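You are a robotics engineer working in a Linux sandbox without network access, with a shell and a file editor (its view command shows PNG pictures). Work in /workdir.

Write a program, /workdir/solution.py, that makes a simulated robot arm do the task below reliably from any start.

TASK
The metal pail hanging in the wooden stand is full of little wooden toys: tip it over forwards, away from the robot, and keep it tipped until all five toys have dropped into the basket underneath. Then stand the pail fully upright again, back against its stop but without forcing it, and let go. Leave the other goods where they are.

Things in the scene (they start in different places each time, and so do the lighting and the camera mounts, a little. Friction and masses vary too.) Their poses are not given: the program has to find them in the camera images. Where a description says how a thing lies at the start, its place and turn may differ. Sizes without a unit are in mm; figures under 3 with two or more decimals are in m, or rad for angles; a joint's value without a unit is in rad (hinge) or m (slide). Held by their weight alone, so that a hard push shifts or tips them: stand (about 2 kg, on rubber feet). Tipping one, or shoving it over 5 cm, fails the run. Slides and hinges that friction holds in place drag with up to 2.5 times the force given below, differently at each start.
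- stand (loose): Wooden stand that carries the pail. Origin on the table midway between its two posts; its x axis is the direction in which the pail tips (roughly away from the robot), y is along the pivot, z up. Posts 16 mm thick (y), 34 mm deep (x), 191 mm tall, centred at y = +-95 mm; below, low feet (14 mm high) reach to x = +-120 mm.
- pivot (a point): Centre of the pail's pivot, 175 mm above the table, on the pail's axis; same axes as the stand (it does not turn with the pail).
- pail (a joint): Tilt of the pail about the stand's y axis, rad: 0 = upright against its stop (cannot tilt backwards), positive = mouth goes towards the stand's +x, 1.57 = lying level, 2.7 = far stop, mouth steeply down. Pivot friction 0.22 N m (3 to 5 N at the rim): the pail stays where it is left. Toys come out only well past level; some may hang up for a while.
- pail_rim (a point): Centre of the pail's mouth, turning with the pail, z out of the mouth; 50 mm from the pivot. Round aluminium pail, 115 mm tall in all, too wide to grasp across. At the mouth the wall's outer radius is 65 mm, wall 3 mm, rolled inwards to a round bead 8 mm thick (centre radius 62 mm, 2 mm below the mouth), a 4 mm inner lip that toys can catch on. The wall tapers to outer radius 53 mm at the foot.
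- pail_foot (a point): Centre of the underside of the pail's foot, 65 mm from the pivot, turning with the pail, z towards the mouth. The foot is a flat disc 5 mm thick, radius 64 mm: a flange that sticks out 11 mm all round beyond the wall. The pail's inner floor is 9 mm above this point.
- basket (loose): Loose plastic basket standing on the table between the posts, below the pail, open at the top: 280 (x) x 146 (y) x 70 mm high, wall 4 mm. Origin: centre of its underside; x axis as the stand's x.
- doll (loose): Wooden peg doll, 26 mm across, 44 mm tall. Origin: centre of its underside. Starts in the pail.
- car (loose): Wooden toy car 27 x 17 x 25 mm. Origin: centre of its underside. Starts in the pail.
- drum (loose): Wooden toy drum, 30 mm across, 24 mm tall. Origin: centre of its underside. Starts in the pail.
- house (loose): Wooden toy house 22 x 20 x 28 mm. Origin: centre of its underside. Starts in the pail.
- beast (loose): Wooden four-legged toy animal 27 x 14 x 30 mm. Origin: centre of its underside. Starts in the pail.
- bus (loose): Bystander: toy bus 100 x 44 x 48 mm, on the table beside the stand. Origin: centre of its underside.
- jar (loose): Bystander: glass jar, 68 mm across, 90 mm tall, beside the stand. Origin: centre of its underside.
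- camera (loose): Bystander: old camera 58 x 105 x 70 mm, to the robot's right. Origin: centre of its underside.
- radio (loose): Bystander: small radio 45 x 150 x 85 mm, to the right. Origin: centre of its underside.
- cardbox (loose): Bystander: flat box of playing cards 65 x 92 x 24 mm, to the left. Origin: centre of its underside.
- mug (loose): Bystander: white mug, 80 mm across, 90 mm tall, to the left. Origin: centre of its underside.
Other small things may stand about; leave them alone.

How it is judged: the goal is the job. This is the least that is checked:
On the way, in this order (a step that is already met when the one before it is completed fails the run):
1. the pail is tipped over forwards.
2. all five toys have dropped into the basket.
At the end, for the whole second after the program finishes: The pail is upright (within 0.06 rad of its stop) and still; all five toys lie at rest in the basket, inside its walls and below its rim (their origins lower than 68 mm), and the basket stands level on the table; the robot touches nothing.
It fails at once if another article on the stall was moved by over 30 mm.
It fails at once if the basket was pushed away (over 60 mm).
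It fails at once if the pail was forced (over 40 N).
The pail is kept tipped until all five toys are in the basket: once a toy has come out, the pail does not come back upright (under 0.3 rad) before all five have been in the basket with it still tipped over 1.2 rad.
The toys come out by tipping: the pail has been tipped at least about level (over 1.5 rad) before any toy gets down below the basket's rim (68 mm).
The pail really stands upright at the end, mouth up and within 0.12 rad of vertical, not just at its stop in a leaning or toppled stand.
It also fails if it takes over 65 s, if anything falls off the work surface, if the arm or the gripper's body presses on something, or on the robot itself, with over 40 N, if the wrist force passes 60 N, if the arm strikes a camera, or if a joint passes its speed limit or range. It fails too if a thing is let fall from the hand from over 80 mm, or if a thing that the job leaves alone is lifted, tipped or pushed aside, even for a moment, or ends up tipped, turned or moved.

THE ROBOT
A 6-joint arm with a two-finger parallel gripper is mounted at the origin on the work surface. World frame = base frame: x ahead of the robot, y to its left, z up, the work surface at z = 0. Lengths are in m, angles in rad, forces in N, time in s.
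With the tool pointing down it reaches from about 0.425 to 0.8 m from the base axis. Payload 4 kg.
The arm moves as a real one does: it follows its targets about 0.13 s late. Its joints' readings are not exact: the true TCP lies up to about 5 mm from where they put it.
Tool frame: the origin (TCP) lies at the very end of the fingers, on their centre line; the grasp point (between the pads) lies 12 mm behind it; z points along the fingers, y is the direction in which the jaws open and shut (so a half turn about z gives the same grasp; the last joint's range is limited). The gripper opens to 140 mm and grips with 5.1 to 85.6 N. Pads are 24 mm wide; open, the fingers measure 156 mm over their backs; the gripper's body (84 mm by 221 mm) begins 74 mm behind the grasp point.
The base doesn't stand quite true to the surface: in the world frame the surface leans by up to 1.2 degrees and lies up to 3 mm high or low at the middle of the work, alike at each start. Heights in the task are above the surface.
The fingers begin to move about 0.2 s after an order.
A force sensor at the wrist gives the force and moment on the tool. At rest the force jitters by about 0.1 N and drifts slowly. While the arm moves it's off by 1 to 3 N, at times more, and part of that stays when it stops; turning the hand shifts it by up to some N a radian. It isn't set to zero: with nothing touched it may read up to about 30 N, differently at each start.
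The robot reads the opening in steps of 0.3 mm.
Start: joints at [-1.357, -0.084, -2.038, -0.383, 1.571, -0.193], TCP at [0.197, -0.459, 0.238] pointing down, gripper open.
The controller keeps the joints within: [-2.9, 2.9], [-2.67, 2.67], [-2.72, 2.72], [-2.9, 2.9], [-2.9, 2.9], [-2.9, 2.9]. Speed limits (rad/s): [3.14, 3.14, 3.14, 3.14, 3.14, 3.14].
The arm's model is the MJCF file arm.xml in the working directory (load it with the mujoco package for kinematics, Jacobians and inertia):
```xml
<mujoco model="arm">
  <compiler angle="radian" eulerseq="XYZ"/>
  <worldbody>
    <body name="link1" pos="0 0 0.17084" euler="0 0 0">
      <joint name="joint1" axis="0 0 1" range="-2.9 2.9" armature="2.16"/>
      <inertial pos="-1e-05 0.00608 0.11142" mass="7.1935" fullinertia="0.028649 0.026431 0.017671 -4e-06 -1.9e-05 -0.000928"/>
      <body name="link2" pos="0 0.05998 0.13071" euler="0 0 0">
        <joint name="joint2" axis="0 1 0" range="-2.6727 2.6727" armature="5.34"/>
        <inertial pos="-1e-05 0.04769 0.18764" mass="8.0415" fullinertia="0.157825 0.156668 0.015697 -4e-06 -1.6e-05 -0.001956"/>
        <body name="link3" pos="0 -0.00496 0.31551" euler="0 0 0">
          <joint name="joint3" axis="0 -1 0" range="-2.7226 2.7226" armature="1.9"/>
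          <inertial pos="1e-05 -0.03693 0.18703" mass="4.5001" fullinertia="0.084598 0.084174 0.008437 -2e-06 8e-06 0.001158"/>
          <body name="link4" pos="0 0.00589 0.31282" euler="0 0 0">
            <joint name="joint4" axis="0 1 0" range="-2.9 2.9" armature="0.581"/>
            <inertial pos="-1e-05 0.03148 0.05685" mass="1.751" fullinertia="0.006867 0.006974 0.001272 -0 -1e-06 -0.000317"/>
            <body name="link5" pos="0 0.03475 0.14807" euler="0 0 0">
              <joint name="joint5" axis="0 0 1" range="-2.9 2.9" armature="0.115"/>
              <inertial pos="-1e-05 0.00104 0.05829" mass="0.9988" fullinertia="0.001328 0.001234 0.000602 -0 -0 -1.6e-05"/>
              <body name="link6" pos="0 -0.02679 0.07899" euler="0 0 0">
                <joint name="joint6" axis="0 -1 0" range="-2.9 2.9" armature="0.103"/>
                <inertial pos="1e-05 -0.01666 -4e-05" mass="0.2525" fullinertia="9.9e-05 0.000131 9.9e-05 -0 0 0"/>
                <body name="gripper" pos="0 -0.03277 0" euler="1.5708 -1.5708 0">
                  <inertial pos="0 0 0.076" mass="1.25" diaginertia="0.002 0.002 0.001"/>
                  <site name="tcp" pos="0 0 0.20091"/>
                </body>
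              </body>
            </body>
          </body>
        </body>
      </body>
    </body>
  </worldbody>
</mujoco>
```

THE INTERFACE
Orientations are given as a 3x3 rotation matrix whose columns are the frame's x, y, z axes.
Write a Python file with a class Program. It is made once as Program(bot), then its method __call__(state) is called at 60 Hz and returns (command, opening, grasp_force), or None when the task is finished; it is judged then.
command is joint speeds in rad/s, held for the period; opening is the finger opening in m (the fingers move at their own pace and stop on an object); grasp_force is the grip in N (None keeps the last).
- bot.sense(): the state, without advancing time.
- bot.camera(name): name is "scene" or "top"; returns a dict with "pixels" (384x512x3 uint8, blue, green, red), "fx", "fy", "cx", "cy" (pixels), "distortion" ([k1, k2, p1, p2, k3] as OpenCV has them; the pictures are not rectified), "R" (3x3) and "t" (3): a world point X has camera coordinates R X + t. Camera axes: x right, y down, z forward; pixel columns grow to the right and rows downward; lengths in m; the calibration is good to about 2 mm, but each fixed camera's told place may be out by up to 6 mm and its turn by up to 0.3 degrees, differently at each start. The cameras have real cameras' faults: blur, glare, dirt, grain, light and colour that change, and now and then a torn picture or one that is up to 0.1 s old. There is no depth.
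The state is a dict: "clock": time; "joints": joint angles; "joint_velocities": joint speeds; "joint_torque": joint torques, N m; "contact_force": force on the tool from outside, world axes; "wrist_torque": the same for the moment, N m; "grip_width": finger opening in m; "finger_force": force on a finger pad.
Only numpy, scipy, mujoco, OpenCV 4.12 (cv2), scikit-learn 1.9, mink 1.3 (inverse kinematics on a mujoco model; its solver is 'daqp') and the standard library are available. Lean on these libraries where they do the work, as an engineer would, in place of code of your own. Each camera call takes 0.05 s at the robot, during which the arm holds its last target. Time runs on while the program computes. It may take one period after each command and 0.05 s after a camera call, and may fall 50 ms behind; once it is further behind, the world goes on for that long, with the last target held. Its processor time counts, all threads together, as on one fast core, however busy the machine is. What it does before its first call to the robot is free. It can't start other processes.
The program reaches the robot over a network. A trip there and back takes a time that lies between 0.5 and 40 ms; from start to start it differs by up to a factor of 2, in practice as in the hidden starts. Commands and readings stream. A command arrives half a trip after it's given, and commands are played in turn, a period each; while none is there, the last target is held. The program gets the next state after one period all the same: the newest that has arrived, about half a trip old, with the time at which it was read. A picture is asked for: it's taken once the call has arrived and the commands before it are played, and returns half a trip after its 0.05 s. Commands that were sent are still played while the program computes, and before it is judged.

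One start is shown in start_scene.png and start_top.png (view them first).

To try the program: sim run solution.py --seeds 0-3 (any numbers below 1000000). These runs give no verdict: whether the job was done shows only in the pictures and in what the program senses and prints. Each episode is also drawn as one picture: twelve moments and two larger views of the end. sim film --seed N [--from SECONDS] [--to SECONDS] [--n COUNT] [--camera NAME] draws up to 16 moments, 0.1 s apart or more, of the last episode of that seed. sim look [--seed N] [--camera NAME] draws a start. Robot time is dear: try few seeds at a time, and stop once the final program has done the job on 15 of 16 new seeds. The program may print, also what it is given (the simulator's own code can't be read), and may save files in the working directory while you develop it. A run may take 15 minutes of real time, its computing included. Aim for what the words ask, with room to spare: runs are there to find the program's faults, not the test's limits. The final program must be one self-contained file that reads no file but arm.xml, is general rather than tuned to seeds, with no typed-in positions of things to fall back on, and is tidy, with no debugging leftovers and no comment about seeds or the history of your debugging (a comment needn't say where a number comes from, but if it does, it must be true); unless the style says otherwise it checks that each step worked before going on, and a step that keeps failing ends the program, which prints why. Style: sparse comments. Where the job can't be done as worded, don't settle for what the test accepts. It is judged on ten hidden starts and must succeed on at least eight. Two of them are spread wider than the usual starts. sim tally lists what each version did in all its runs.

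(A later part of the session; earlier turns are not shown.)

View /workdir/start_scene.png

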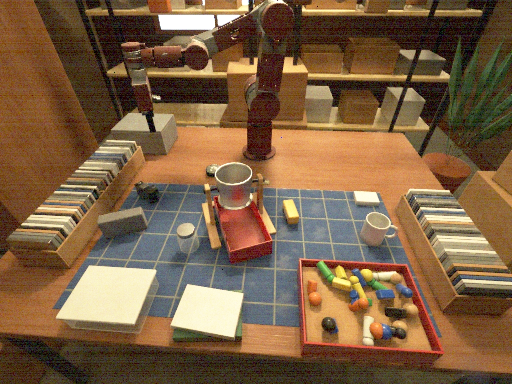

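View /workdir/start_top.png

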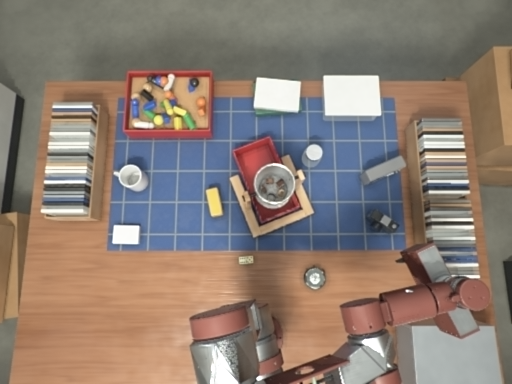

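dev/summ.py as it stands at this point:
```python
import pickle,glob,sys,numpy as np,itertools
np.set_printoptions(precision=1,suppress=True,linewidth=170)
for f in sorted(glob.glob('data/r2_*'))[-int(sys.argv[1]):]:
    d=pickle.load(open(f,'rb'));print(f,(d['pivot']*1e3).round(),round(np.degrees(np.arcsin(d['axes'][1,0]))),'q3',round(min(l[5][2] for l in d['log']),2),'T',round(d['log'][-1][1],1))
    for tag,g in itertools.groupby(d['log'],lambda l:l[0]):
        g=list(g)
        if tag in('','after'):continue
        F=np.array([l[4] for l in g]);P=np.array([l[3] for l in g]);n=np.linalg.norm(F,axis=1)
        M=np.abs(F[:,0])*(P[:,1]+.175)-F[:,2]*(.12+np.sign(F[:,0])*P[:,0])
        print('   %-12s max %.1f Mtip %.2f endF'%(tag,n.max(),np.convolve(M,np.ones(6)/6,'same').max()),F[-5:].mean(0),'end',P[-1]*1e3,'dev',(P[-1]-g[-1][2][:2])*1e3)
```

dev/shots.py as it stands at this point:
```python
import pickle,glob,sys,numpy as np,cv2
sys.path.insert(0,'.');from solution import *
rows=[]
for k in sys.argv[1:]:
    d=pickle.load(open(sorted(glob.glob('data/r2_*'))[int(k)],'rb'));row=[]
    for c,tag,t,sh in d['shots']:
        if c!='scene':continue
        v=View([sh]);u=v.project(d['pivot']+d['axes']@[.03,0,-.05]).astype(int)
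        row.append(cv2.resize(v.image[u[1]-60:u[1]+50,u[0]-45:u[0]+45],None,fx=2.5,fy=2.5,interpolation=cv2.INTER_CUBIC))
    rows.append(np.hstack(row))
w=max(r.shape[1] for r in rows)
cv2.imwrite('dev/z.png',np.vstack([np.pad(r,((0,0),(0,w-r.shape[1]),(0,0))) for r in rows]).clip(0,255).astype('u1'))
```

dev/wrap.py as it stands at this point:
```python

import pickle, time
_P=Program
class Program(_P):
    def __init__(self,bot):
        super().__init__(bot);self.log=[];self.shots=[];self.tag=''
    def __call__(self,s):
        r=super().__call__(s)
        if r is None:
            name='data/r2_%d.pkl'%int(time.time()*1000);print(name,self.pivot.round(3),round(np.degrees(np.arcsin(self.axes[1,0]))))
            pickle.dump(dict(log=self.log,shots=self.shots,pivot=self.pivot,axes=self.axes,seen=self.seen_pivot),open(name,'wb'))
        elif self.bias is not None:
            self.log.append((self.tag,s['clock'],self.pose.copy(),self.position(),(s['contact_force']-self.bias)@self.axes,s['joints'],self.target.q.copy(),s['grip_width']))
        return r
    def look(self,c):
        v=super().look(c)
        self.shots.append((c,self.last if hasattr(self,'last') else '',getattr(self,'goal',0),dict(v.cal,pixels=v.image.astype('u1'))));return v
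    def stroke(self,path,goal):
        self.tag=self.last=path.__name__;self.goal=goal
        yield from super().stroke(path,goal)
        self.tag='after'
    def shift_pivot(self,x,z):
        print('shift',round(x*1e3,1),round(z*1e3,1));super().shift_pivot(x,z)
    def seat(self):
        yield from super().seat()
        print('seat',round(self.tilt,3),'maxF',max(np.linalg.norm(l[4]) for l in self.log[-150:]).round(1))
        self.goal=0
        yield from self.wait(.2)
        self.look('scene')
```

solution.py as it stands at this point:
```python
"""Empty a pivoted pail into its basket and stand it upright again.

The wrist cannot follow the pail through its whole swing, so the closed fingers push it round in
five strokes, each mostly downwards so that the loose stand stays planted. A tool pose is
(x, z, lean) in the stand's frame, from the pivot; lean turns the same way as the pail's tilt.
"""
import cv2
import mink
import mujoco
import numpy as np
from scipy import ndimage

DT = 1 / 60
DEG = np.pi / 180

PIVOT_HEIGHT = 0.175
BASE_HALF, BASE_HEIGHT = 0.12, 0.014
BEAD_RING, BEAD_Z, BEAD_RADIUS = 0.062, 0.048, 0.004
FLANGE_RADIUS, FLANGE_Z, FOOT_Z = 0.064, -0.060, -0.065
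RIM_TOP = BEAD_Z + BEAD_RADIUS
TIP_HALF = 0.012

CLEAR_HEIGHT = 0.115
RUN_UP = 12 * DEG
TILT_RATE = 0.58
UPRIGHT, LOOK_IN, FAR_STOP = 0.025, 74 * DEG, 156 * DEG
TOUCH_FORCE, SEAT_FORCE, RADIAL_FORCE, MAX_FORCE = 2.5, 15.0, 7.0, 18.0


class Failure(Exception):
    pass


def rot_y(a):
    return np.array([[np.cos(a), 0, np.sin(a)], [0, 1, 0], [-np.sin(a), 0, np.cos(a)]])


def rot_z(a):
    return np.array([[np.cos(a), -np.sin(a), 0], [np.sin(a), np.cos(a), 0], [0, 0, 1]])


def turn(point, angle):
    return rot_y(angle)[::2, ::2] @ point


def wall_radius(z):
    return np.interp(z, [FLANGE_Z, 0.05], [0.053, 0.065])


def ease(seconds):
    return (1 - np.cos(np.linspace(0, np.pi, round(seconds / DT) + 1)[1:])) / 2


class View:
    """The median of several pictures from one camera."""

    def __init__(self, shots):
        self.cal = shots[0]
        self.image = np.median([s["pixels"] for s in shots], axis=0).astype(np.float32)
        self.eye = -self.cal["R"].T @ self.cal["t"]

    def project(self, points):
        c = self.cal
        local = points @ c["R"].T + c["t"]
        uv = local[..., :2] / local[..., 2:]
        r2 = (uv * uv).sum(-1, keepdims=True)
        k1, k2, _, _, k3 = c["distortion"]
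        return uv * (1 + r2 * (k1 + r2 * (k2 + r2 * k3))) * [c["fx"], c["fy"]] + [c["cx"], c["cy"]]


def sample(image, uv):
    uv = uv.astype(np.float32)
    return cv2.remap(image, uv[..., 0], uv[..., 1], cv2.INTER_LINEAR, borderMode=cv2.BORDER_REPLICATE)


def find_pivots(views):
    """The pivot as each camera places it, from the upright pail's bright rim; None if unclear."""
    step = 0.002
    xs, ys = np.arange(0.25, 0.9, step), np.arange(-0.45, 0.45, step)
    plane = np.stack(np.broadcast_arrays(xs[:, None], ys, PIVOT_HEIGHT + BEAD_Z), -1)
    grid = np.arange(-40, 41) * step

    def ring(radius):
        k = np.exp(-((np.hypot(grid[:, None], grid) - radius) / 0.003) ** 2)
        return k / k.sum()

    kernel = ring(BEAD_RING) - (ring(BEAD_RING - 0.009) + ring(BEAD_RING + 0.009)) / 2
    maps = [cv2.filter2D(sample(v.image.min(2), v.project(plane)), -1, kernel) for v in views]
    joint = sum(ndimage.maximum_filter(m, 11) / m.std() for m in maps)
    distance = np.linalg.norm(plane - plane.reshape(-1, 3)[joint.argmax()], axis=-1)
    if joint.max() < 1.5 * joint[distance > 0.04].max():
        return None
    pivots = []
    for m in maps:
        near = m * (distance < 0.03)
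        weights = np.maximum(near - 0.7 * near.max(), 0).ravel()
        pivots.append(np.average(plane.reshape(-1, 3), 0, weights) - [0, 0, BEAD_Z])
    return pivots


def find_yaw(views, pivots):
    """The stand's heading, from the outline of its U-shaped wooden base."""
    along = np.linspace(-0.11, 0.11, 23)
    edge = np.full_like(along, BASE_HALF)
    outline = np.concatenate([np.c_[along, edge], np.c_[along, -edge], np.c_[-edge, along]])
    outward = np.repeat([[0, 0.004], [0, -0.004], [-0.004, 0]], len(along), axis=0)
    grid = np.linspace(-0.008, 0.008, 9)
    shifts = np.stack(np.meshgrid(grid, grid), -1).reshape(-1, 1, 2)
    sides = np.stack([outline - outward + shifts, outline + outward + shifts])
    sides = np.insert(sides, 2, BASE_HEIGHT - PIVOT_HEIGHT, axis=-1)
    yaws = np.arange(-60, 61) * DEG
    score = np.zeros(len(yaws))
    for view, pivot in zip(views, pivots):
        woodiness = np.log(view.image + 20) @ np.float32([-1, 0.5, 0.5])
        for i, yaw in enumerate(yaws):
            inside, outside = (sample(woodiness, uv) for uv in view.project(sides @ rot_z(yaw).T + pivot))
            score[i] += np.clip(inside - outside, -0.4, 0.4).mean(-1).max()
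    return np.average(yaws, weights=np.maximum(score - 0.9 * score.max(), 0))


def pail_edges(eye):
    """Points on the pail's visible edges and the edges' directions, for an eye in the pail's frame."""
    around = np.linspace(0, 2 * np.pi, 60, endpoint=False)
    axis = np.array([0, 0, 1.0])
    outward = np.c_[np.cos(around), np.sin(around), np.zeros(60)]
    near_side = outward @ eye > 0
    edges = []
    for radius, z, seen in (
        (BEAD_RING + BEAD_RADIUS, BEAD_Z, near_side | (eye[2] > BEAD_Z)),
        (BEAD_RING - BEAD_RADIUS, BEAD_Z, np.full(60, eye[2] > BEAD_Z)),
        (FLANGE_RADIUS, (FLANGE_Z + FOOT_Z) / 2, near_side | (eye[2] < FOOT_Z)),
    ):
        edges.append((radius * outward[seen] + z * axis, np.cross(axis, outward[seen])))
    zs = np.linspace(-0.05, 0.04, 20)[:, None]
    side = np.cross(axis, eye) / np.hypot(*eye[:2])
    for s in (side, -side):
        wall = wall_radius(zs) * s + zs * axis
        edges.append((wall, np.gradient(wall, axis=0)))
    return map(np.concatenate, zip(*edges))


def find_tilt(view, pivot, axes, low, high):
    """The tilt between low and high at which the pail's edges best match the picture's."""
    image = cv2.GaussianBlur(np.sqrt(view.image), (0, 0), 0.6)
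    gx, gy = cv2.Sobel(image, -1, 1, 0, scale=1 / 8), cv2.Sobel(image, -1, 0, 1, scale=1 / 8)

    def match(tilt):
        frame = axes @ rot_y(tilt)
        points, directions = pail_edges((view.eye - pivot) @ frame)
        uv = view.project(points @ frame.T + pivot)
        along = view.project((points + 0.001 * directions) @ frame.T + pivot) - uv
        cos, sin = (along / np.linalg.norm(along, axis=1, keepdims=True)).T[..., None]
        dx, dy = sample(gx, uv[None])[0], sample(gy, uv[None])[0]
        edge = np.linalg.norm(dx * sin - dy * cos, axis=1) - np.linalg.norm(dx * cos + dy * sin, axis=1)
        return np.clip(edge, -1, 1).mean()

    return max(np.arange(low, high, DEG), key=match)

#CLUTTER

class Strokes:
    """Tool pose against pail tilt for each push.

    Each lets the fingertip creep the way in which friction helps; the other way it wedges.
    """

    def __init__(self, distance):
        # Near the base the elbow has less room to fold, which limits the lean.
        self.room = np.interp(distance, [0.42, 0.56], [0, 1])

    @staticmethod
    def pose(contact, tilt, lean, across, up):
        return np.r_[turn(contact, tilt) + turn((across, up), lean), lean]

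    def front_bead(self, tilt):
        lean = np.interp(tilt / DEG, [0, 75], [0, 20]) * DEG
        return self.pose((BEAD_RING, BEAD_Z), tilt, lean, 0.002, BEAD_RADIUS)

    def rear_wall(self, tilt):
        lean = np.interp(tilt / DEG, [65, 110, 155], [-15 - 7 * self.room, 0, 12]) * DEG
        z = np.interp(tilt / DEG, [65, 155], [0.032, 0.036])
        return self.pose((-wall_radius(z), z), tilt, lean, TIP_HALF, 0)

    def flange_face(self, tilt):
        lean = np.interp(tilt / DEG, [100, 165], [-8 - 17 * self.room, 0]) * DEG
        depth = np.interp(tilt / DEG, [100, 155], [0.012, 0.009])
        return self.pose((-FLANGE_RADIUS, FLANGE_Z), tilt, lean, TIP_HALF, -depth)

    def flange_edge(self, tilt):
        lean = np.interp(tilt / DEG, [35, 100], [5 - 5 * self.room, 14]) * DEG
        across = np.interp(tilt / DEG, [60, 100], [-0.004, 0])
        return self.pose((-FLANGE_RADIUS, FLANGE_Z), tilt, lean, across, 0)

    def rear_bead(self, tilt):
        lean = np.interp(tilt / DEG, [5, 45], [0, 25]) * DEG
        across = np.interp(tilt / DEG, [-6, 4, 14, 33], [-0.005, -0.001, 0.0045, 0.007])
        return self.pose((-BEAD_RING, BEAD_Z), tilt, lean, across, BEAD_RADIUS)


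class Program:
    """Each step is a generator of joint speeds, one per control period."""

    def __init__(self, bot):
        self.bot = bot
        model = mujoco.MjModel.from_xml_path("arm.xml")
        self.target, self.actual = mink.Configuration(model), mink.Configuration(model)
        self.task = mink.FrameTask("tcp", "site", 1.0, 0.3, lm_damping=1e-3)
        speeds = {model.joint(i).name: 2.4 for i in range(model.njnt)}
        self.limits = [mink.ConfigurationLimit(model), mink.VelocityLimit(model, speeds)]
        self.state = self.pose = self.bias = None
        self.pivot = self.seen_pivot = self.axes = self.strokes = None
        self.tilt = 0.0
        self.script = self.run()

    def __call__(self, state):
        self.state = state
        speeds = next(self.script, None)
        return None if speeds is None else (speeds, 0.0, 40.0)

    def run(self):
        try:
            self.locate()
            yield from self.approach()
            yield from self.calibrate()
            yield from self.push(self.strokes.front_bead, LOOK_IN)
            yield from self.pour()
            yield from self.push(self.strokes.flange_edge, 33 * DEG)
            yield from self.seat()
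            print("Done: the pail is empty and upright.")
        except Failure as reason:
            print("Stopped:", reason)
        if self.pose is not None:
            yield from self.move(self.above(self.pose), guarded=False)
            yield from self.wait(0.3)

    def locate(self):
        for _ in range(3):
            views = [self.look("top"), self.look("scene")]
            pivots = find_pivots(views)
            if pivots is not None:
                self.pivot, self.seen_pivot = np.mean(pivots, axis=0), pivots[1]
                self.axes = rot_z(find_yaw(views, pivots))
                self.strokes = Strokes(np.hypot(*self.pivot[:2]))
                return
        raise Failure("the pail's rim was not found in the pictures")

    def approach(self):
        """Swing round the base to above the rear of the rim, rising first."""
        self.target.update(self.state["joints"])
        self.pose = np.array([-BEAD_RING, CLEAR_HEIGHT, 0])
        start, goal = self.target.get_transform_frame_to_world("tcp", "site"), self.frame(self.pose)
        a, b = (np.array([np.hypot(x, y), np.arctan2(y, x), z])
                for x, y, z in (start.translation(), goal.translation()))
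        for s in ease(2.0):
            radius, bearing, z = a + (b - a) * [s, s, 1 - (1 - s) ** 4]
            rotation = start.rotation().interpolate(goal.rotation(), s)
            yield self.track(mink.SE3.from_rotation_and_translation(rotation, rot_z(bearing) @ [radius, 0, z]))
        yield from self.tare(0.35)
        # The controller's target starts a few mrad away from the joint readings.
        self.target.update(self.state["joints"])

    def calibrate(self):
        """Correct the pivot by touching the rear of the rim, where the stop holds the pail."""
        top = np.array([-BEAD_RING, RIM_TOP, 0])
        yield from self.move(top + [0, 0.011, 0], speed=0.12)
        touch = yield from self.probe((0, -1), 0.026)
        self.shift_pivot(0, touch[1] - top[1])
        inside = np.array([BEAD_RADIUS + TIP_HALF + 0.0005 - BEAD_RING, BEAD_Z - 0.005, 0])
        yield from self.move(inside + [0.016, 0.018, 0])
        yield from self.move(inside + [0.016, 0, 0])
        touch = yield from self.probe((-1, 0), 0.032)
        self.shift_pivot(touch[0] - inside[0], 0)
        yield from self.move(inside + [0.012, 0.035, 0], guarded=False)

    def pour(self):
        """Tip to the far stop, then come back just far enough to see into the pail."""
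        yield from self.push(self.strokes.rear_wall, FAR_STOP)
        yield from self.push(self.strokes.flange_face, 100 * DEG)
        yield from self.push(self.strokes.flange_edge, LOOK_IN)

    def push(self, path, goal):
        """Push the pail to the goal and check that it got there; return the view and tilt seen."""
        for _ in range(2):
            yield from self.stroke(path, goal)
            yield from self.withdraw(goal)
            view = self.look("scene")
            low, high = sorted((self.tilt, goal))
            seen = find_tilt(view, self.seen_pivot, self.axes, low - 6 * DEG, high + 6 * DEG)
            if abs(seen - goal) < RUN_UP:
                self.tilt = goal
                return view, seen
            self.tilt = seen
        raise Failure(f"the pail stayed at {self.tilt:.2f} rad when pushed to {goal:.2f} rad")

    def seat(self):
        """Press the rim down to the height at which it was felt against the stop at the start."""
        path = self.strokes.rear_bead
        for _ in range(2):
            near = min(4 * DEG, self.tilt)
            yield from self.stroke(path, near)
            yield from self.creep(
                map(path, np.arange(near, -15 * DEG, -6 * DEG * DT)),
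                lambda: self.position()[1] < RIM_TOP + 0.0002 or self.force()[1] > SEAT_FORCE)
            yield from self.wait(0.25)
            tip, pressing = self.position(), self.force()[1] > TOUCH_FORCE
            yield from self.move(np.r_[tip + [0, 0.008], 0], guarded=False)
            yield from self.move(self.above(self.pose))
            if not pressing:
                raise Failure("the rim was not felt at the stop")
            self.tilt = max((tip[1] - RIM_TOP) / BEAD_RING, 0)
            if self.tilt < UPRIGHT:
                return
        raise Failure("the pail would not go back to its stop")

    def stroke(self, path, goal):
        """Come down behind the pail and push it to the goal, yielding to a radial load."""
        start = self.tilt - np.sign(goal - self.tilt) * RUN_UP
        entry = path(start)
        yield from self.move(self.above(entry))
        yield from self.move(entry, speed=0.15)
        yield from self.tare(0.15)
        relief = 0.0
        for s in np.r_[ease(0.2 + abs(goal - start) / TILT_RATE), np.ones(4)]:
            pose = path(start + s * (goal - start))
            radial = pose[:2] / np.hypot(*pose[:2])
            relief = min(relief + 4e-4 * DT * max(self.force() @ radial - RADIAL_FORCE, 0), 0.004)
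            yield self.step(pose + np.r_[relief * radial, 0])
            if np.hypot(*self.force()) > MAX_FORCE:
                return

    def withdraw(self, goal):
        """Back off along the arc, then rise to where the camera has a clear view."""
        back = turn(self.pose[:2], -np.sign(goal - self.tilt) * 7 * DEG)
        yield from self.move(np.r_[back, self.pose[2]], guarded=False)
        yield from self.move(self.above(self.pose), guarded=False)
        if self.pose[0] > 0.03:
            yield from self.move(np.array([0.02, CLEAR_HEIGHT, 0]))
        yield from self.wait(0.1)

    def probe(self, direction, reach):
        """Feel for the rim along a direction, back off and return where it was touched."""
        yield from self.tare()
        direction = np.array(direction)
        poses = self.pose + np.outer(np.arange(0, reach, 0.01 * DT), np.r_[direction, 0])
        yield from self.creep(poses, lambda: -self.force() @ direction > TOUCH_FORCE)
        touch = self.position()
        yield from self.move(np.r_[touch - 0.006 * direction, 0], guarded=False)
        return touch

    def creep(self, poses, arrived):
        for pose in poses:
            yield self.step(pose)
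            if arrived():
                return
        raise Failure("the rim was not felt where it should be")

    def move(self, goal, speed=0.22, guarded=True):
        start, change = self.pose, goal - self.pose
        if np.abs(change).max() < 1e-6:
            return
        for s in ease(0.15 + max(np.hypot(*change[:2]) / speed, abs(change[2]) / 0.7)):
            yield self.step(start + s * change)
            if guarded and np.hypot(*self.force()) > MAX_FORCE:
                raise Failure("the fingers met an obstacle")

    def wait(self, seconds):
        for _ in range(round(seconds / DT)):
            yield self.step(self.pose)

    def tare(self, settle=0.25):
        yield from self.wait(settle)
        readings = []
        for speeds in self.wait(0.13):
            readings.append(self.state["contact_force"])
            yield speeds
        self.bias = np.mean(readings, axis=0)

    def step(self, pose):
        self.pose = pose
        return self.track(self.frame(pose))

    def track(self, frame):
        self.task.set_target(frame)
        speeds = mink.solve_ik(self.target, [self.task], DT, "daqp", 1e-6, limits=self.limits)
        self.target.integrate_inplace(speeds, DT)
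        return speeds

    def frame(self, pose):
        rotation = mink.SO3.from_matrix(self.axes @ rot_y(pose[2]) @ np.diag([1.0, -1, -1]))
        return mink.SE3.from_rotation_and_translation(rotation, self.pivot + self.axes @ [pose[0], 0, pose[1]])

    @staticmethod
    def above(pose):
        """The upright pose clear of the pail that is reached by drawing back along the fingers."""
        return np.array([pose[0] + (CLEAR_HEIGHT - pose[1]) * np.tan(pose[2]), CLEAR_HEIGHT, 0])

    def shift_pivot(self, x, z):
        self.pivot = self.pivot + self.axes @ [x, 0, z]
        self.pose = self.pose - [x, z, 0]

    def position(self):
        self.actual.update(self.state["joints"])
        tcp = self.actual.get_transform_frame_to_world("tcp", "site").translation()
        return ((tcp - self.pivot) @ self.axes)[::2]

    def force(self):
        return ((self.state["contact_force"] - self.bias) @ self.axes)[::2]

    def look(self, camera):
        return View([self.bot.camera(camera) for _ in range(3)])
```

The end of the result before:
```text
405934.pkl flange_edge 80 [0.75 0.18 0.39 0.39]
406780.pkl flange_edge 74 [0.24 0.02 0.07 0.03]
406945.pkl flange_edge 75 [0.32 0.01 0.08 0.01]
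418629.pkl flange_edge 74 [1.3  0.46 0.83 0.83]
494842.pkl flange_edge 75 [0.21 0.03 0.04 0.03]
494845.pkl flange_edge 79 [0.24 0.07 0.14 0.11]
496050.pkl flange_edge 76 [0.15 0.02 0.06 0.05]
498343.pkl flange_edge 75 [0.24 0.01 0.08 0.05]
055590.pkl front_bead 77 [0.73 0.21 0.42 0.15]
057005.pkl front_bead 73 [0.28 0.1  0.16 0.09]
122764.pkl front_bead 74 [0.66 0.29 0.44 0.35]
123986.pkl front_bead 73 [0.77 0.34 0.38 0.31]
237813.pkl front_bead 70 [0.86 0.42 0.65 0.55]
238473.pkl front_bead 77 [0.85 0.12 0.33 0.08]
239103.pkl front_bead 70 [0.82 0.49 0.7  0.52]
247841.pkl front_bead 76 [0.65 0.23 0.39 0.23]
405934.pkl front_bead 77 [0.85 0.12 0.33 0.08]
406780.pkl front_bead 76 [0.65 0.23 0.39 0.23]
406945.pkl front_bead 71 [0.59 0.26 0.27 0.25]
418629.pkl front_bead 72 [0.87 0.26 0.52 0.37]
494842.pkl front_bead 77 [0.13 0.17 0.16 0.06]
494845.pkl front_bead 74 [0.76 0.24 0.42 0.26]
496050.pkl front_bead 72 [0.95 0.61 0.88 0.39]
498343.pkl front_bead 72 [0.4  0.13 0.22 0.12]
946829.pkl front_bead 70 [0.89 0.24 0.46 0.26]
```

```bash
cd /workdir; python - <<'E'
s=open('solution.py').read()
s=s.replace("#CLUTTER\n",'''
def wood_in_mouth(view, pivot, axes, tilt):
    """How much browner and darker than the bare metal the most toy-like patch in the mouth is."""
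    x, y = np.mgrid[-0.06:0.061:0.003, -0.06:0.061:0.003]
    mouth = np.dstack([x, y, np.full_like(x, BEAD_Z)]) @ (axes @ rot_y(tilt)).T + pivot
    colour = cv2.GaussianBlur(np.log(sample(view.image, view.project(mouth)) + 10), (0, 0), 1.3)
    inside = colour[np.hypot(x, y) < 0.05]
    return np.percentile((inside - np.median(inside, axis=0)) @ [-1.3, 0, 1], 98.5)

''')
a=s.index("    def calibrate(self):");b=s.index("    def push(")
s=s[:a]+'''    def calibrate(self):
        """Correct the pivot by touching the rear of the rim, where the stop holds the pail."""
        inside = np.array([BEAD_RADIUS + TIP_HALF + 0.0005 - BEAD_RING, BEAD_Z - 0.011, 0])
        yield from self.move(inside + [PROBE_GAP, 0, 0], speed=0.15)
        touch = yield from self.probe((-1, 0), 2 * PROBE_GAP)
        self.shift_pivot(touch[0] - inside[0], 0)
        over = np.array([-BEAD_RING, RIM_TOP + 0.009, 0])
        yield from self.move(np.r_[self.pose[0], over[1:]], guarded=False)
        yield from self.move(over)
        touch = yield from self.probe((0, -1), 0.024)
        self.shift_pivot(0, touch[1] - RIM_TOP)
        yield from self.move(self.pose + [0, 0.02, 0], guarded=False)

    def pour(self):
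        """Tip to the far stop, then come back just far enough to see that the pail is empty."""
        for _ in range(2):
            yield from self.push(self.strokes.rear_wall, FAR_STOP)
            yield from self.push(self.strokes.flange_face, 100 * DEG)
            view, tilt = yield from self.push(self.strokes.flange_edge, LOOK_IN)
            if wood_in_mouth(view, self.seen_pivot, self.axes, tilt) < EMPTY:
                return
            print("A toy is still in the pail.")
        raise Failure("the pail would not empty")

'''+s[b:]
s=s.replace("self.pose = np.array([-BEAD_RING, CLEAR_HEIGHT, 0])","self.pose = np.array([-0.025, CLEAR_HEIGHT, 0])").replace("to above the rear of the rim, rising first","to above the pail's mouth, rising first")
s=s.replace("RUN_UP = 12 * DEG\n","PROBE_GAP = 0.018\nRUN_UP = 12 * DEG\n").replace("TOUCH_FORCE, SEAT","EMPTY = 0.22\nTOUCH_FORCE, SEAT",1)
s=s.replace("""            if not pressing:
                raise Failure("the rim was not felt at the stop")
            self.tilt = max((tip[1] - RIM_TOP) / BEAD_RING, 0)
            if self.tilt < UPRIGHT:
                return
""","""            tilt = (tip[1] - RIM_TOP) / BEAD_RING
            if pressing and abs(tilt) < UPRIGHT:
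                return
            self.tilt = max(tilt, 6 * DEG)
""").replace("""            near = min(4 * DEG, self.tilt)
            yield from self.stroke(path, near)""","""            yield from self.stroke(path, near)""").replace("path = self.strokes.rear_bead\n","path, near = self.strokes.rear_bead, 4 * DEG\n")
open('solution.py','w').write(s)
s=open('dev/wrap.py').read()
s=s.replace("print('seat',round(self.tilt,3),","print('seat',round(min(l[3][1] for l in self.log[-150:])*1e3-52,2),")
s+='''        yield from self.move(np.array([-.075,.2,0]))
        p=self.frame(self.pose);g=mink.SE3.from_rotation(mink.SO3.from_z_radians(-.7))@p
        for s in ease(1.2): yield self.track(p.interpolate(g,s))
        for _ in range(15): yield self.track(g)
        self.look('scene');self.look('top');self.pose=None;self.bias=None
_w=wood_in_mouth
def wood_in_mouth(*a):
    r=_w(*a);print('wood',round(r,2));return r
_f=find_tilt
def find_tilt(*a):
    r=_f(*a);print('tilt',round(r/DEG),end=' ');return r
'''
open('dev/wrap.py','w').write(s)
E
cat > dev/steps.py <<'E'
_Q=Program
class Program(_Q):
    first=True
    def push(self,path,goal):
        if goal==FAR_STOP and self.first:
            self.first=False;goal=123*DEG
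        return (yield from super().push(path,goal))
E
cat solution.py dev/wrap.py dev/steps.py > dev/t2.py; sim run dev/t2.py --seeds 0,8 | grep -v picture;python dev/summ.py 2; python dev/shots.py -2 -1
```

View /workdir/dev/z.png

```text
seed 0: ran (53.37 s, 0.22 s of it while the program computed)
  peaks (forces smoothed over 0.04 s; joint_speed as a share of its limit): {'wrist_N': 10.19, 'joint_speed': 0.59}
  printed:
    shift 3.9 0.0
    shift 0.0 -3.7
    tilt 77 tilt 119 tilt 104 tilt 81 wood 0.27
    A toy is still in the pail.
    tilt 152 tilt 104 tilt 79 wood 0.07
    tilt 34 seat -0.17 maxF 10.5
    Done: the pail is empty and upright.
    data/r2_1799221668475.pkl [ 0.471 -0.1    0.171] -26
seed 8: ran (41.22 s, 0.18 s of it while the program computed)
  peaks (forces smoothed over 0.04 s; joint_speed as a share of its limit): {'wrist_N': 11.39, 'joint_speed': 0.62}
  printed:
    shift -3.4 0.0
    shift 0.0 -5.7
    tilt 72 tilt 117 tilt 100 tilt 74 wood 0.08
    tilt 31 seat -0.17 maxF 12.5
    Done: the pail is empty and upright.
    data/r2_1799221646793.pkl [ 0.488 -0.235  0.169] -23
2 run
data/r2_1799221646793.pkl [ 488. -235.  169.] -23 q3 -2.47 T 39.4
   front_bead   max 9.5 Mtip 0.55 endF [4.7 1.3 3. ] end [ 66.9 -42.9] dev [0.4 0.4]
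   rear_wall    max 5.7 Mtip 0.76 endF [-0.2  1.   4.8] end [75.4 34.2] dev [-0.   0.6]
   flange_face  max 3.8 Mtip 0.82 endF [1.9 0.2 1.7] end [-30.4  70.4] dev [1.8 3.3]
   flange_edge  max 3.3 Mtip 0.60 endF [ 1.2 -0.   1.8] end [-77.   47.1] dev [0.9 1.7]
   flange_edge  max 3.9 Mtip 0.36 endF [-0.1  1.1  2.4] end [-89.8 -13.4] dev [0.6 2.1]
   rear_bead    max 4.7 Mtip 0.53 endF [ 1.4 -0.2  3. ] end [-57.7  60.1] dev [1.8 3.9]
data/r2_1799221668475.pkl [ 471. -100.  171.] -26 q3 -2.5 T 51.6
   front_bead   max 11.0 Mtip 0.64 endF [5.9 0.6 4.1] end [ 69.5 -42.4] dev [3.1 0.9]
   rear_wall    max 7.9 Mtip 1.08 endF [-1.1  0.9  5.8] end [76.3 34.2] dev [0.9 0.7]
   flange_face  max 5.2 Mtip 1.19 endF [2.1 0.2 3. ] end [-32.1  66.6] dev [1.2 1.6]
   flange_edge  max 5.1 Mtip 0.64 endF [ 2.8 -0.4  2.2] end [-77.   46.7] dev [0.9 1.3]
   rear_wall    max 7.5 Mtip 0.91 endF [2.6 1.1 5.5] end [86.  -9.3] dev [1.6 0.2]
   flange_face  max 5.0 Mtip 1.21 endF [ 1.9 -0.5  2.5] end [-32.7  65.7] dev [0.6 0.7]
   flange_edge  max 4.5 Mtip 0.57 endF [1.9 0.2 2.3] end [-77.   46.7] dev [0.9 1.3]
   flange_edge  max 5.0 Mtip 0.59 endF [0.6 1.1 3.5] end [-89.5 -13.3] dev [0.9 2. ]
   rear_bead    max 6.9 Mtip 0.90 endF [ 1.9 -0.2  4. ] end [-57.4  60.2] dev [2.1 4. ]
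```

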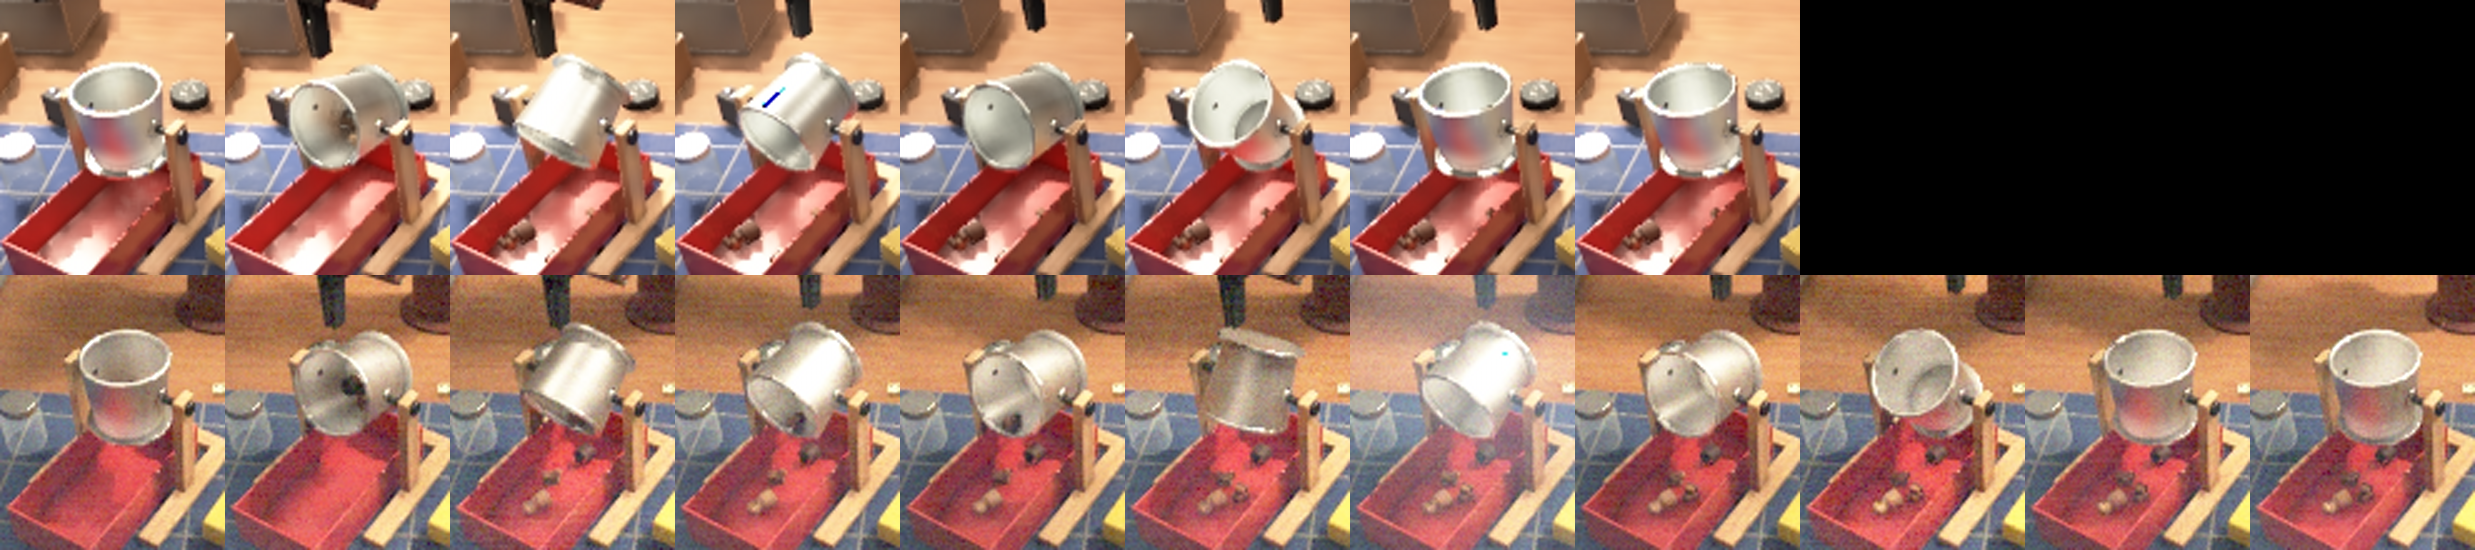

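```bash
cd /workdir; python - <<'E'
import pickle,glob,numpy as np
for f in sorted(glob.glob('data/r2_*')):
    L=[l for l in pickle.load(open(f,'rb'))['log'] if l[0]==''];P=np.array([l[2] for l in L]);F=np.array([l[4] for l in L]);dP=np.diff(P,axis=0)*60
    o=[]
    for ax,k in((0,0),(1,2)):
        i=np.where((abs(dP[:,ax]+.0095)<.0006)&(abs(dP[:,1-ax])<1e-6))[0]
        runs=[r for r in np.split(i,np.where(np.diff(i)>1)[0]+1) if len(r)>25]
        o+=[round(abs(F[r[:-18],k]).max(),1) for r in runs]
    print(o,end=' ')
s=open('solution.py').read()
s=s.replace("EMPTY = 0.22\n","")
s=s.replace('''        for _ in range(2):
            yield from self.push(self.strokes.rear_wall, FAR_STOP)''','''        # The first look is the stricter one, as a false alarm there only costs time.
        for limit in (0.16, 0.22):
            yield from self.push(self.strokes.rear_wall, FAR_STOP)''').replace("< EMPTY:","< limit:")
a=s.index("    def approach(self):");b=s.index("    def calibrate(")
s=s[:a]+'''    def approach(self):
        self.target.update(self.state["joints"])
        self.home = self.target.get_transform_frame_to_world("tcp", "site")
        self.pose = np.array([-0.025, CLEAR_HEIGHT, 0])
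        yield from self.swing(ease(2.0), self.frame(self.pose))
        yield from self.tare(0.35)
        # The controller's target starts a few mrad away from the joint readings.
        self.target.update(self.state["joints"])

    def swing(self, shares, over_pail):
        """Move round the base between home (share 0) and the pail (share 1), high near the pail."""
        a, b = (np.array([np.hypot(x, y), np.arctan2(y, x), z])
                for x, y, z in (self.home.translation(), over_pail.translation()))
        for s in shares:
            radius, bearing, z = a + (b - a) * [s, s, 1 - (1 - s) ** 4]
            rotation = self.home.rotation().interpolate(over_pail.rotation(), s)
            yield self.track(mink.SE3.from_rotation_and_translation(rotation, rot_z(bearing) @ [radius, 0, z]))

'''+s[b:]
s=s.replace('''            yield from self.wait(0.3)

    def locate''','''            yield from self.swing(1 - ease(2.0), self.frame(self.pose))

    def locate''').replace("self.state = self.pose = self.bias = None","self.state = self.home = self.pose = self.bias = None")
s=s.replace("round in\nfive strokes, each mostly downwards so that the loose stand stays planted.","round in\nseveral strokes, downwards where possible so that the loose stand stays planted.")
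s=s.replace("    Each lets the fingertip creep the way in which friction helps; the other way it wedges.","    Where the fingertip could wedge, the path makes it slide the way in which friction helps.")
open('solution.py','w').write(s)
E
echo; cat solution.py
```

```text
[np.float64(0.6), np.float64(0.4)] [np.float64(0.6), np.float64(0.4)] [np.float64(0.5), np.float64(0.5)] [np.float64(0.5), np.float64(0.4)] [np.float64(0.5), np.float64(0.6)] [np.float64(0.7), np.float64(0.6)] [np.float64(0.5), np.float64(0.6)] [np.float64(0.9), np.float64(0.4)] [np.float64(0.6), np.float64(0.6)] [np.float64(0.5), np.float64(0.6)] [np.float64(0.6), np.float64(0.6)] [np.float64(0.6), np.float64(0.5)] [np.float64(0.5), np.float64(0.3)] [np.float64(0.7), np.float64(0.5)] [np.float64(0.8), np.float64(0.5)] [np.float64(0.9), np.float64(0.6)] [np.float64(0.6), np.float64(0.7)] [np.float64(0.7), np.float64(0.7)] [np.float64(0.5), np.float64(0.6)] 
"""Empty a pivoted pail into its basket and stand it upright again.

The wrist cannot follow the pail through its whole swing, so the closed fingers push it round in
several strokes, downwards where possible so that the loose stand stays planted. A tool pose is
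(x, z, lean) in the stand's frame, from the pivot; lean turns the same way as the pail's tilt.
"""
import cv2
import mink
import mujoco
import numpy as np
from scipy import ndimage

DT = 1 / 60
DEG = np.pi / 180

PIVOT_HEIGHT = 0.175
BASE_HALF, BASE_HEIGHT = 0.12, 0.014
BEAD_RING, BEAD_Z, BEAD_RADIUS = 0.062, 0.048, 0.004
FLANGE_RADIUS, FLANGE_Z, FOOT_Z = 0.064, -0.060, -0.065
RIM_TOP = BEAD_Z + BEAD_RADIUS
TIP_HALF = 0.012

CLEAR_HEIGHT = 0.115
PROBE_GAP = 0.018
RUN_UP = 12 * DEG
TILT_RATE = 0.58
UPRIGHT, LOOK_IN, FAR_STOP = 0.025, 74 * DEG, 156 * DEG
TOUCH_FORCE, SEAT_FORCE, RADIAL_FORCE, MAX_FORCE = 2.5, 15.0, 7.0, 18.0


class Failure(Exception):
    pass


def rot_y(a):
    return np.array([[np.cos(a), 0, np.sin(a)], [0, 1, 0], [-np.sin(a), 0, np.cos(a)]])


def rot_z(a):
    return np.array([[np.cos(a), -np.sin(a), 0], [np.sin(a), np.cos(a), 0], [0, 0, 1]])


def turn(point, angle):
    return rot_y(angle)[::2, ::2] @ point


def wall_radius(z):
    return np.interp(z, [FLANGE_Z, 0.05], [0.053, 0.065])


def ease(seconds):
    return (1 - np.cos(np.linspace(0, np.pi, round(seconds / DT) + 1)[1:])) / 2


class View:
    """The median of several pictures from one camera."""

    def __init__(self, shots):
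        self.cal = shots[0]
        self.image = np.median([s["pixels"] for s in shots], axis=0).astype(np.float32)
        self.eye = -self.cal["R"].T @ self.cal["t"]

    def project(self, points):
        c = self.cal
        local = points @ c["R"].T + c["t"]
        uv = local[..., :2] / local[..., 2:]
        r2 = (uv * uv).sum(-1, keepdims=True)
        k1, k2, _, _, k3 = c["distortion"]
        return uv * (1 + r2 * (k1 + r2 * (k2 + r2 * k3))) * [c["fx"], c["fy"]] + [c["cx"], c["cy"]]


def sample(image, uv):
    uv = uv.astype(np.float32)
    return cv2.remap(image, uv[..., 0], uv[..., 1], cv2.INTER_LINEAR, borderMode=cv2.BORDER_REPLICATE)


def find_pivots(views):
    """The pivot as each camera places it, from the upright pail's bright rim; None if unclear."""
    step = 0.002
    xs, ys = np.arange(0.25, 0.9, step), np.arange(-0.45, 0.45, step)
    plane = np.stack(np.broadcast_arrays(xs[:, None], ys, PIVOT_HEIGHT + BEAD_Z), -1)
    grid = np.arange(-40, 41) * step

    def ring(radius):
        k = np.exp(-((np.hypot(grid[:, None], grid) - radius) / 0.003) ** 2)
        return k / k.sum()

    kernel = ring(BEAD_RING) - (ring(BEAD_RING - 0.009) + ring(BEAD_RING + 0.009)) / 2
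    maps = [cv2.filter2D(sample(v.image.min(2), v.project(plane)), -1, kernel) for v in views]
    joint = sum(ndimage.maximum_filter(m, 11) / m.std() for m in maps)
    distance = np.linalg.norm(plane - plane.reshape(-1, 3)[joint.argmax()], axis=-1)
    if joint.max() < 1.5 * joint[distance > 0.04].max():
        return None
    pivots = []
    for m in maps:
        near = m * (distance < 0.03)
        weights = np.maximum(near - 0.7 * near.max(), 0).ravel()
        pivots.append(np.average(plane.reshape(-1, 3), 0, weights) - [0, 0, BEAD_Z])
    return pivots


def find_yaw(views, pivots):
    """The stand's heading, from the outline of its U-shaped wooden base."""
    along = np.linspace(-0.11, 0.11, 23)
    edge = np.full_like(along, BASE_HALF)
    outline = np.concatenate([np.c_[along, edge], np.c_[along, -edge], np.c_[-edge, along]])
    outward = np.repeat([[0, 0.004], [0, -0.004], [-0.004, 0]], len(along), axis=0)
    grid = np.linspace(-0.008, 0.008, 9)
    shifts = np.stack(np.meshgrid(grid, grid), -1).reshape(-1, 1, 2)
    sides = np.stack([outline - outward + shifts, outline + outward + shifts])
    sides = np.insert(sides, 2, BASE_HEIGHT - PIVOT_HEIGHT, axis=-1)
    yaws = np.arange(-60, 61) * DEG
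    score = np.zeros(len(yaws))
    for view, pivot in zip(views, pivots):
        woodiness = np.log(view.image + 20) @ np.float32([-1, 0.5, 0.5])
        for i, yaw in enumerate(yaws):
            inside, outside = (sample(woodiness, uv) for uv in view.project(sides @ rot_z(yaw).T + pivot))
            score[i] += np.clip(inside - outside, -0.4, 0.4).mean(-1).max()
    return np.average(yaws, weights=np.maximum(score - 0.9 * score.max(), 0))


def pail_edges(eye):
    """Points on the pail's visible edges and the edges' directions, for an eye in the pail's frame."""
    around = np.linspace(0, 2 * np.pi, 60, endpoint=False)
    axis = np.array([0, 0, 1.0])
    outward = np.c_[np.cos(around), np.sin(around), np.zeros(60)]
    near_side = outward @ eye > 0
    edges = []
    for radius, z, seen in (
        (BEAD_RING + BEAD_RADIUS, BEAD_Z, near_side | (eye[2] > BEAD_Z)),
        (BEAD_RING - BEAD_RADIUS, BEAD_Z, np.full(60, eye[2] > BEAD_Z)),
        (FLANGE_RADIUS, (FLANGE_Z + FOOT_Z) / 2, near_side | (eye[2] < FOOT_Z)),
    ):
        edges.append((radius * outward[seen] + z * axis, np.cross(axis, outward[seen])))
    zs = np.linspace(-0.05, 0.04, 20)[:, None]
    side = np.cross(axis, eye) / np.hypot(*eye[:2])
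    for s in (side, -side):
        wall = wall_radius(zs) * s + zs * axis
        edges.append((wall, np.gradient(wall, axis=0)))
    return map(np.concatenate, zip(*edges))


def find_tilt(view, pivot, axes, low, high):
    """The tilt between low and high at which the pail's edges best match the picture's."""
    image = cv2.GaussianBlur(np.sqrt(view.image), (0, 0), 0.6)
    gx, gy = cv2.Sobel(image, -1, 1, 0, scale=1 / 8), cv2.Sobel(image, -1, 0, 1, scale=1 / 8)

    def match(tilt):
        frame = axes @ rot_y(tilt)
        points, directions = pail_edges((view.eye - pivot) @ frame)
        uv = view.project(points @ frame.T + pivot)
        along = view.project((points + 0.001 * directions) @ frame.T + pivot) - uv
        cos, sin = (along / np.linalg.norm(along, axis=1, keepdims=True)).T[..., None]
        dx, dy = sample(gx, uv[None])[0], sample(gy, uv[None])[0]
        edge = np.linalg.norm(dx * sin - dy * cos, axis=1) - np.linalg.norm(dx * cos + dy * sin, axis=1)
        return np.clip(edge, -1, 1).mean()

    return max(np.arange(low, high, DEG), key=match)


def wood_in_mouth(view, pivot, axes, tilt):
    """How much browner and darker than the bare metal the most toy-like patch in the mouth is."""
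    x, y = np.mgrid[-0.06:0.061:0.003, -0.06:0.061:0.003]
    mouth = np.dstack([x, y, np.full_like(x, BEAD_Z)]) @ (axes @ rot_y(tilt)).T + pivot
    colour = cv2.GaussianBlur(np.log(sample(view.image, view.project(mouth)) + 10), (0, 0), 1.3)
    inside = colour[np.hypot(x, y) < 0.05]
    return np.percentile((inside - np.median(inside, axis=0)) @ [-1.3, 0, 1], 98.5)


class Strokes:
    """Tool pose against pail tilt for each push.

    Where the fingertip could wedge, the path makes it slide the way in which friction helps.
    """

    def __init__(self, distance):
        # Near the base the elbow has less room to fold, which limits the lean.
        self.room = np.interp(distance, [0.42, 0.56], [0, 1])

    @staticmethod
    def pose(contact, tilt, lean, across, up):
        return np.r_[turn(contact, tilt) + turn((across, up), lean), lean]

    def front_bead(self, tilt):
        lean = np.interp(tilt / DEG, [0, 75], [0, 20]) * DEG
        return self.pose((BEAD_RING, BEAD_Z), tilt, lean, 0.002, BEAD_RADIUS)

    def rear_wall(self, tilt):
        lean = np.interp(tilt / DEG, [65, 110, 155], [-15 - 7 * self.room, 0, 12]) * DEG
        z = np.interp(tilt / DEG, [65, 155], [0.032, 0.036])
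        return self.pose((-wall_radius(z), z), tilt, lean, TIP_HALF, 0)

    def flange_face(self, tilt):
        lean = np.interp(tilt / DEG, [100, 165], [-8 - 17 * self.room, 0]) * DEG
        depth = np.interp(tilt / DEG, [100, 155], [0.012, 0.009])
        return self.pose((-FLANGE_RADIUS, FLANGE_Z), tilt, lean, TIP_HALF, -depth)

    def flange_edge(self, tilt):
        lean = np.interp(tilt / DEG, [35, 100], [5 - 5 * self.room, 14]) * DEG
        across = np.interp(tilt / DEG, [60, 100], [-0.004, 0])
        return self.pose((-FLANGE_RADIUS, FLANGE_Z), tilt, lean, across, 0)

    def rear_bead(self, tilt):
        lean = np.interp(tilt / DEG, [5, 45], [0, 25]) * DEG
        across = np.interp(tilt / DEG, [-6, 4, 14, 33], [-0.005, -0.001, 0.0045, 0.007])
        return self.pose((-BEAD_RING, BEAD_Z), tilt, lean, across, BEAD_RADIUS)


class Program:
    """Each step is a generator of joint speeds, one per control period."""

    def __init__(self, bot):
        self.bot = bot
        model = mujoco.MjModel.from_xml_path("arm.xml")
        self.target, self.actual = mink.Configuration(model), mink.Configuration(model)
        self.task = mink.FrameTask("tcp", "site", 1.0, 0.3, lm_damping=1e-3)
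        speeds = {model.joint(i).name: 2.4 for i in range(model.njnt)}
        self.limits = [mink.ConfigurationLimit(model), mink.VelocityLimit(model, speeds)]
        self.state = self.home = self.pose = self.bias = None
        self.pivot = self.seen_pivot = self.axes = self.strokes = None
        self.tilt = 0.0
        self.script = self.run()

    def __call__(self, state):
        self.state = state
        speeds = next(self.script, None)
        return None if speeds is None else (speeds, 0.0, 40.0)

    def run(self):
        try:
            self.locate()
            yield from self.approach()
            yield from self.calibrate()
            yield from self.push(self.strokes.front_bead, LOOK_IN)
            yield from self.pour()
            yield from self.push(self.strokes.flange_edge, 33 * DEG)
            yield from self.seat()
            print("Done: the pail is empty and upright.")
        except Failure as reason:
            print("Stopped:", reason)
        if self.pose is not None:
            yield from self.move(self.above(self.pose), guarded=False)
            yield from self.swing(1 - ease(2.0), self.frame(self.pose))

    def locate(self):
        for _ in range(3):
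            views = [self.look("top"), self.look("scene")]
            pivots = find_pivots(views)
            if pivots is not None:
                self.pivot, self.seen_pivot = np.mean(pivots, axis=0), pivots[1]
                self.axes = rot_z(find_yaw(views, pivots))
                self.strokes = Strokes(np.hypot(*self.pivot[:2]))
                return
        raise Failure("the pail's rim was not found in the pictures")

    def approach(self):
        self.target.update(self.state["joints"])
        self.home = self.target.get_transform_frame_to_world("tcp", "site")
        self.pose = np.array([-0.025, CLEAR_HEIGHT, 0])
        yield from self.swing(ease(2.0), self.frame(self.pose))
        yield from self.tare(0.35)
        # The controller's target starts a few mrad away from the joint readings.
        self.target.update(self.state["joints"])

    def swing(self, shares, over_pail):
        """Move round the base between home (share 0) and the pail (share 1), high near the pail."""
        a, b = (np.array([np.hypot(x, y), np.arctan2(y, x), z])
                for x, y, z in (self.home.translation(), over_pail.translation()))
        for s in shares:
            radius, bearing, z = a + (b - a) * [s, s, 1 - (1 - s) ** 4]
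            rotation = self.home.rotation().interpolate(over_pail.rotation(), s)
            yield self.track(mink.SE3.from_rotation_and_translation(rotation, rot_z(bearing) @ [radius, 0, z]))

    def calibrate(self):
        """Correct the pivot by touching the rear of the rim, where the stop holds the pail."""
        inside = np.array([BEAD_RADIUS + TIP_HALF + 0.0005 - BEAD_RING, BEAD_Z - 0.011, 0])
        yield from self.move(inside + [PROBE_GAP, 0, 0], speed=0.15)
        touch = yield from self.probe((-1, 0), 2 * PROBE_GAP)
        self.shift_pivot(touch[0] - inside[0], 0)
        over = np.array([-BEAD_RING, RIM_TOP + 0.009, 0])
        yield from self.move(np.r_[self.pose[0], over[1:]], guarded=False)
        yield from self.move(over)
        touch = yield from self.probe((0, -1), 0.024)
        self.shift_pivot(0, touch[1] - RIM_TOP)
        yield from self.move(self.pose + [0, 0.02, 0], guarded=False)

    def pour(self):
        """Tip to the far stop, then come back just far enough to see that the pail is empty."""
        # The first look is the stricter one, as a false alarm there only costs time.
        for limit in (0.16, 0.22):
            yield from self.push(self.strokes.rear_wall, FAR_STOP)
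            yield from self.push(self.strokes.flange_face, 100 * DEG)
            view, tilt = yield from self.push(self.strokes.flange_edge, LOOK_IN)
            if wood_in_mouth(view, self.seen_pivot, self.axes, tilt) < limit:
                return
            print("A toy is still in the pail.")
        raise Failure("the pail would not empty")

    def push(self, path, goal):
        """Push the pail to the goal and check that it got there; return the view and tilt seen."""
        for _ in range(2):
            yield from self.stroke(path, goal)
            yield from self.withdraw(goal)
            view = self.look("scene")
            low, high = sorted((self.tilt, goal))
            seen = find_tilt(view, self.seen_pivot, self.axes, low - 6 * DEG, high + 6 * DEG)
            if abs(seen - goal) < RUN_UP:
                self.tilt = goal
                return view, seen
            self.tilt = seen
        raise Failure(f"the pail stayed at {self.tilt:.2f} rad when pushed to {goal:.2f} rad")

    def seat(self):
        """Press the rim down to the height at which it was felt against the stop at the start."""
        path, near = self.strokes.rear_bead, 4 * DEG
        for _ in range(2):
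            yield from self.stroke(path, near)
            yield from self.creep(
                map(path, np.arange(near, -15 * DEG, -6 * DEG * DT)),
                lambda: self.position()[1] < RIM_TOP + 0.0002 or self.force()[1] > SEAT_FORCE)
            yield from self.wait(0.25)
            tip, pressing = self.position(), self.force()[1] > TOUCH_FORCE
            yield from self.move(np.r_[tip + [0, 0.008], 0], guarded=False)
            yield from self.move(self.above(self.pose))
            tilt = (tip[1] - RIM_TOP) / BEAD_RING
            if pressing and abs(tilt) < UPRIGHT:
                return
            self.tilt = max(tilt, 6 * DEG)
        raise Failure("the pail would not go back to its stop")

    def stroke(self, path, goal):
        """Come down behind the pail and push it to the goal, yielding to a radial load."""
        start = self.tilt - np.sign(goal - self.tilt) * RUN_UP
        entry = path(start)
        yield from self.move(self.above(entry))
        yield from self.move(entry, speed=0.15)
        yield from self.tare(0.15)
        relief = 0.0
        for s in np.r_[ease(0.2 + abs(goal - start) / TILT_RATE), np.ones(4)]:
            pose = path(start + s * (goal - start))
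            radial = pose[:2] / np.hypot(*pose[:2])
            relief = min(relief + 4e-4 * DT * max(self.force() @ radial - RADIAL_FORCE, 0), 0.004)
            yield self.step(pose + np.r_[relief * radial, 0])
            if np.hypot(*self.force()) > MAX_FORCE:
                return

    def withdraw(self, goal):
        """Back off along the arc, then rise to where the camera has a clear view."""
        back = turn(self.pose[:2], -np.sign(goal - self.tilt) * 7 * DEG)
        yield from self.move(np.r_[back, self.pose[2]], guarded=False)
        yield from self.move(self.above(self.pose), guarded=False)
        if self.pose[0] > 0.03:
            yield from self.move(np.array([0.02, CLEAR_HEIGHT, 0]))
        yield from self.wait(0.1)

    def probe(self, direction, reach):
        """Feel for the rim along a direction, back off and return where it was touched."""
        yield from self.tare()
        direction = np.array(direction)
        poses = self.pose + np.outer(np.arange(0, reach, 0.01 * DT), np.r_[direction, 0])
        yield from self.creep(poses, lambda: -self.force() @ direction > TOUCH_FORCE)
        touch = self.position()
        yield from self.move(np.r_[touch - 0.006 * direction, 0], guarded=False)
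        return touch

    def creep(self, poses, arrived):
        for pose in poses:
            yield self.step(pose)
            if arrived():
                return
        raise Failure("the rim was not felt where it should be")

    def move(self, goal, speed=0.22, guarded=True):
        start, change = self.pose, goal - self.pose
        if np.abs(change).max() < 1e-6:
            return
        for s in ease(0.15 + max(np.hypot(*change[:2]) / speed, abs(change[2]) / 0.7)):
            yield self.step(start + s * change)
            if guarded and np.hypot(*self.force()) > MAX_FORCE:
                raise Failure("the fingers met an obstacle")

    def wait(self, seconds):
        for _ in range(round(seconds / DT)):
            yield self.step(self.pose)

    def tare(self, settle=0.25):
        yield from self.wait(settle)
        readings = []
        for speeds in self.wait(0.13):
            readings.append(self.state["contact_force"])
            yield speeds
        self.bias = np.mean(readings, axis=0)

    def step(self, pose):
        self.pose = pose
        return self.track(self.frame(pose))

    def track(self, frame):
        self.task.set_target(frame)
        speeds = mink.solve_ik(self.target, [self.task], DT, "daqp", 1e-6, limits=self.limits)
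        self.target.integrate_inplace(speeds, DT)
        return speeds

    def frame(self, pose):
        rotation = mink.SO3.from_matrix(self.axes @ rot_y(pose[2]) @ np.diag([1.0, -1, -1]))
        return mink.SE3.from_rotation_and_translation(rotation, self.pivot + self.axes @ [pose[0], 0, pose[1]])

    @staticmethod
    def above(pose):
        """The upright pose clear of the pail that is reached by drawing back along the fingers."""
        return np.array([pose[0] + (CLEAR_HEIGHT - pose[1]) * np.tan(pose[2]), CLEAR_HEIGHT, 0])

    def shift_pivot(self, x, z):
        self.pivot = self.pivot + self.axes @ [x, 0, z]
        self.pose = self.pose - [x, z, 0]

    def position(self):
        self.actual.update(self.state["joints"])
        tcp = self.actual.get_transform_frame_to_world("tcp", "site").translation()
        return ((tcp - self.pivot) @ self.axes)[::2]

    def force(self):
        return ((self.state["contact_force"] - self.bias) @ self.axes)[::2]

    def look(self, camera):
        return View([self.bot.camera(camera) for _ in range(3)])
```

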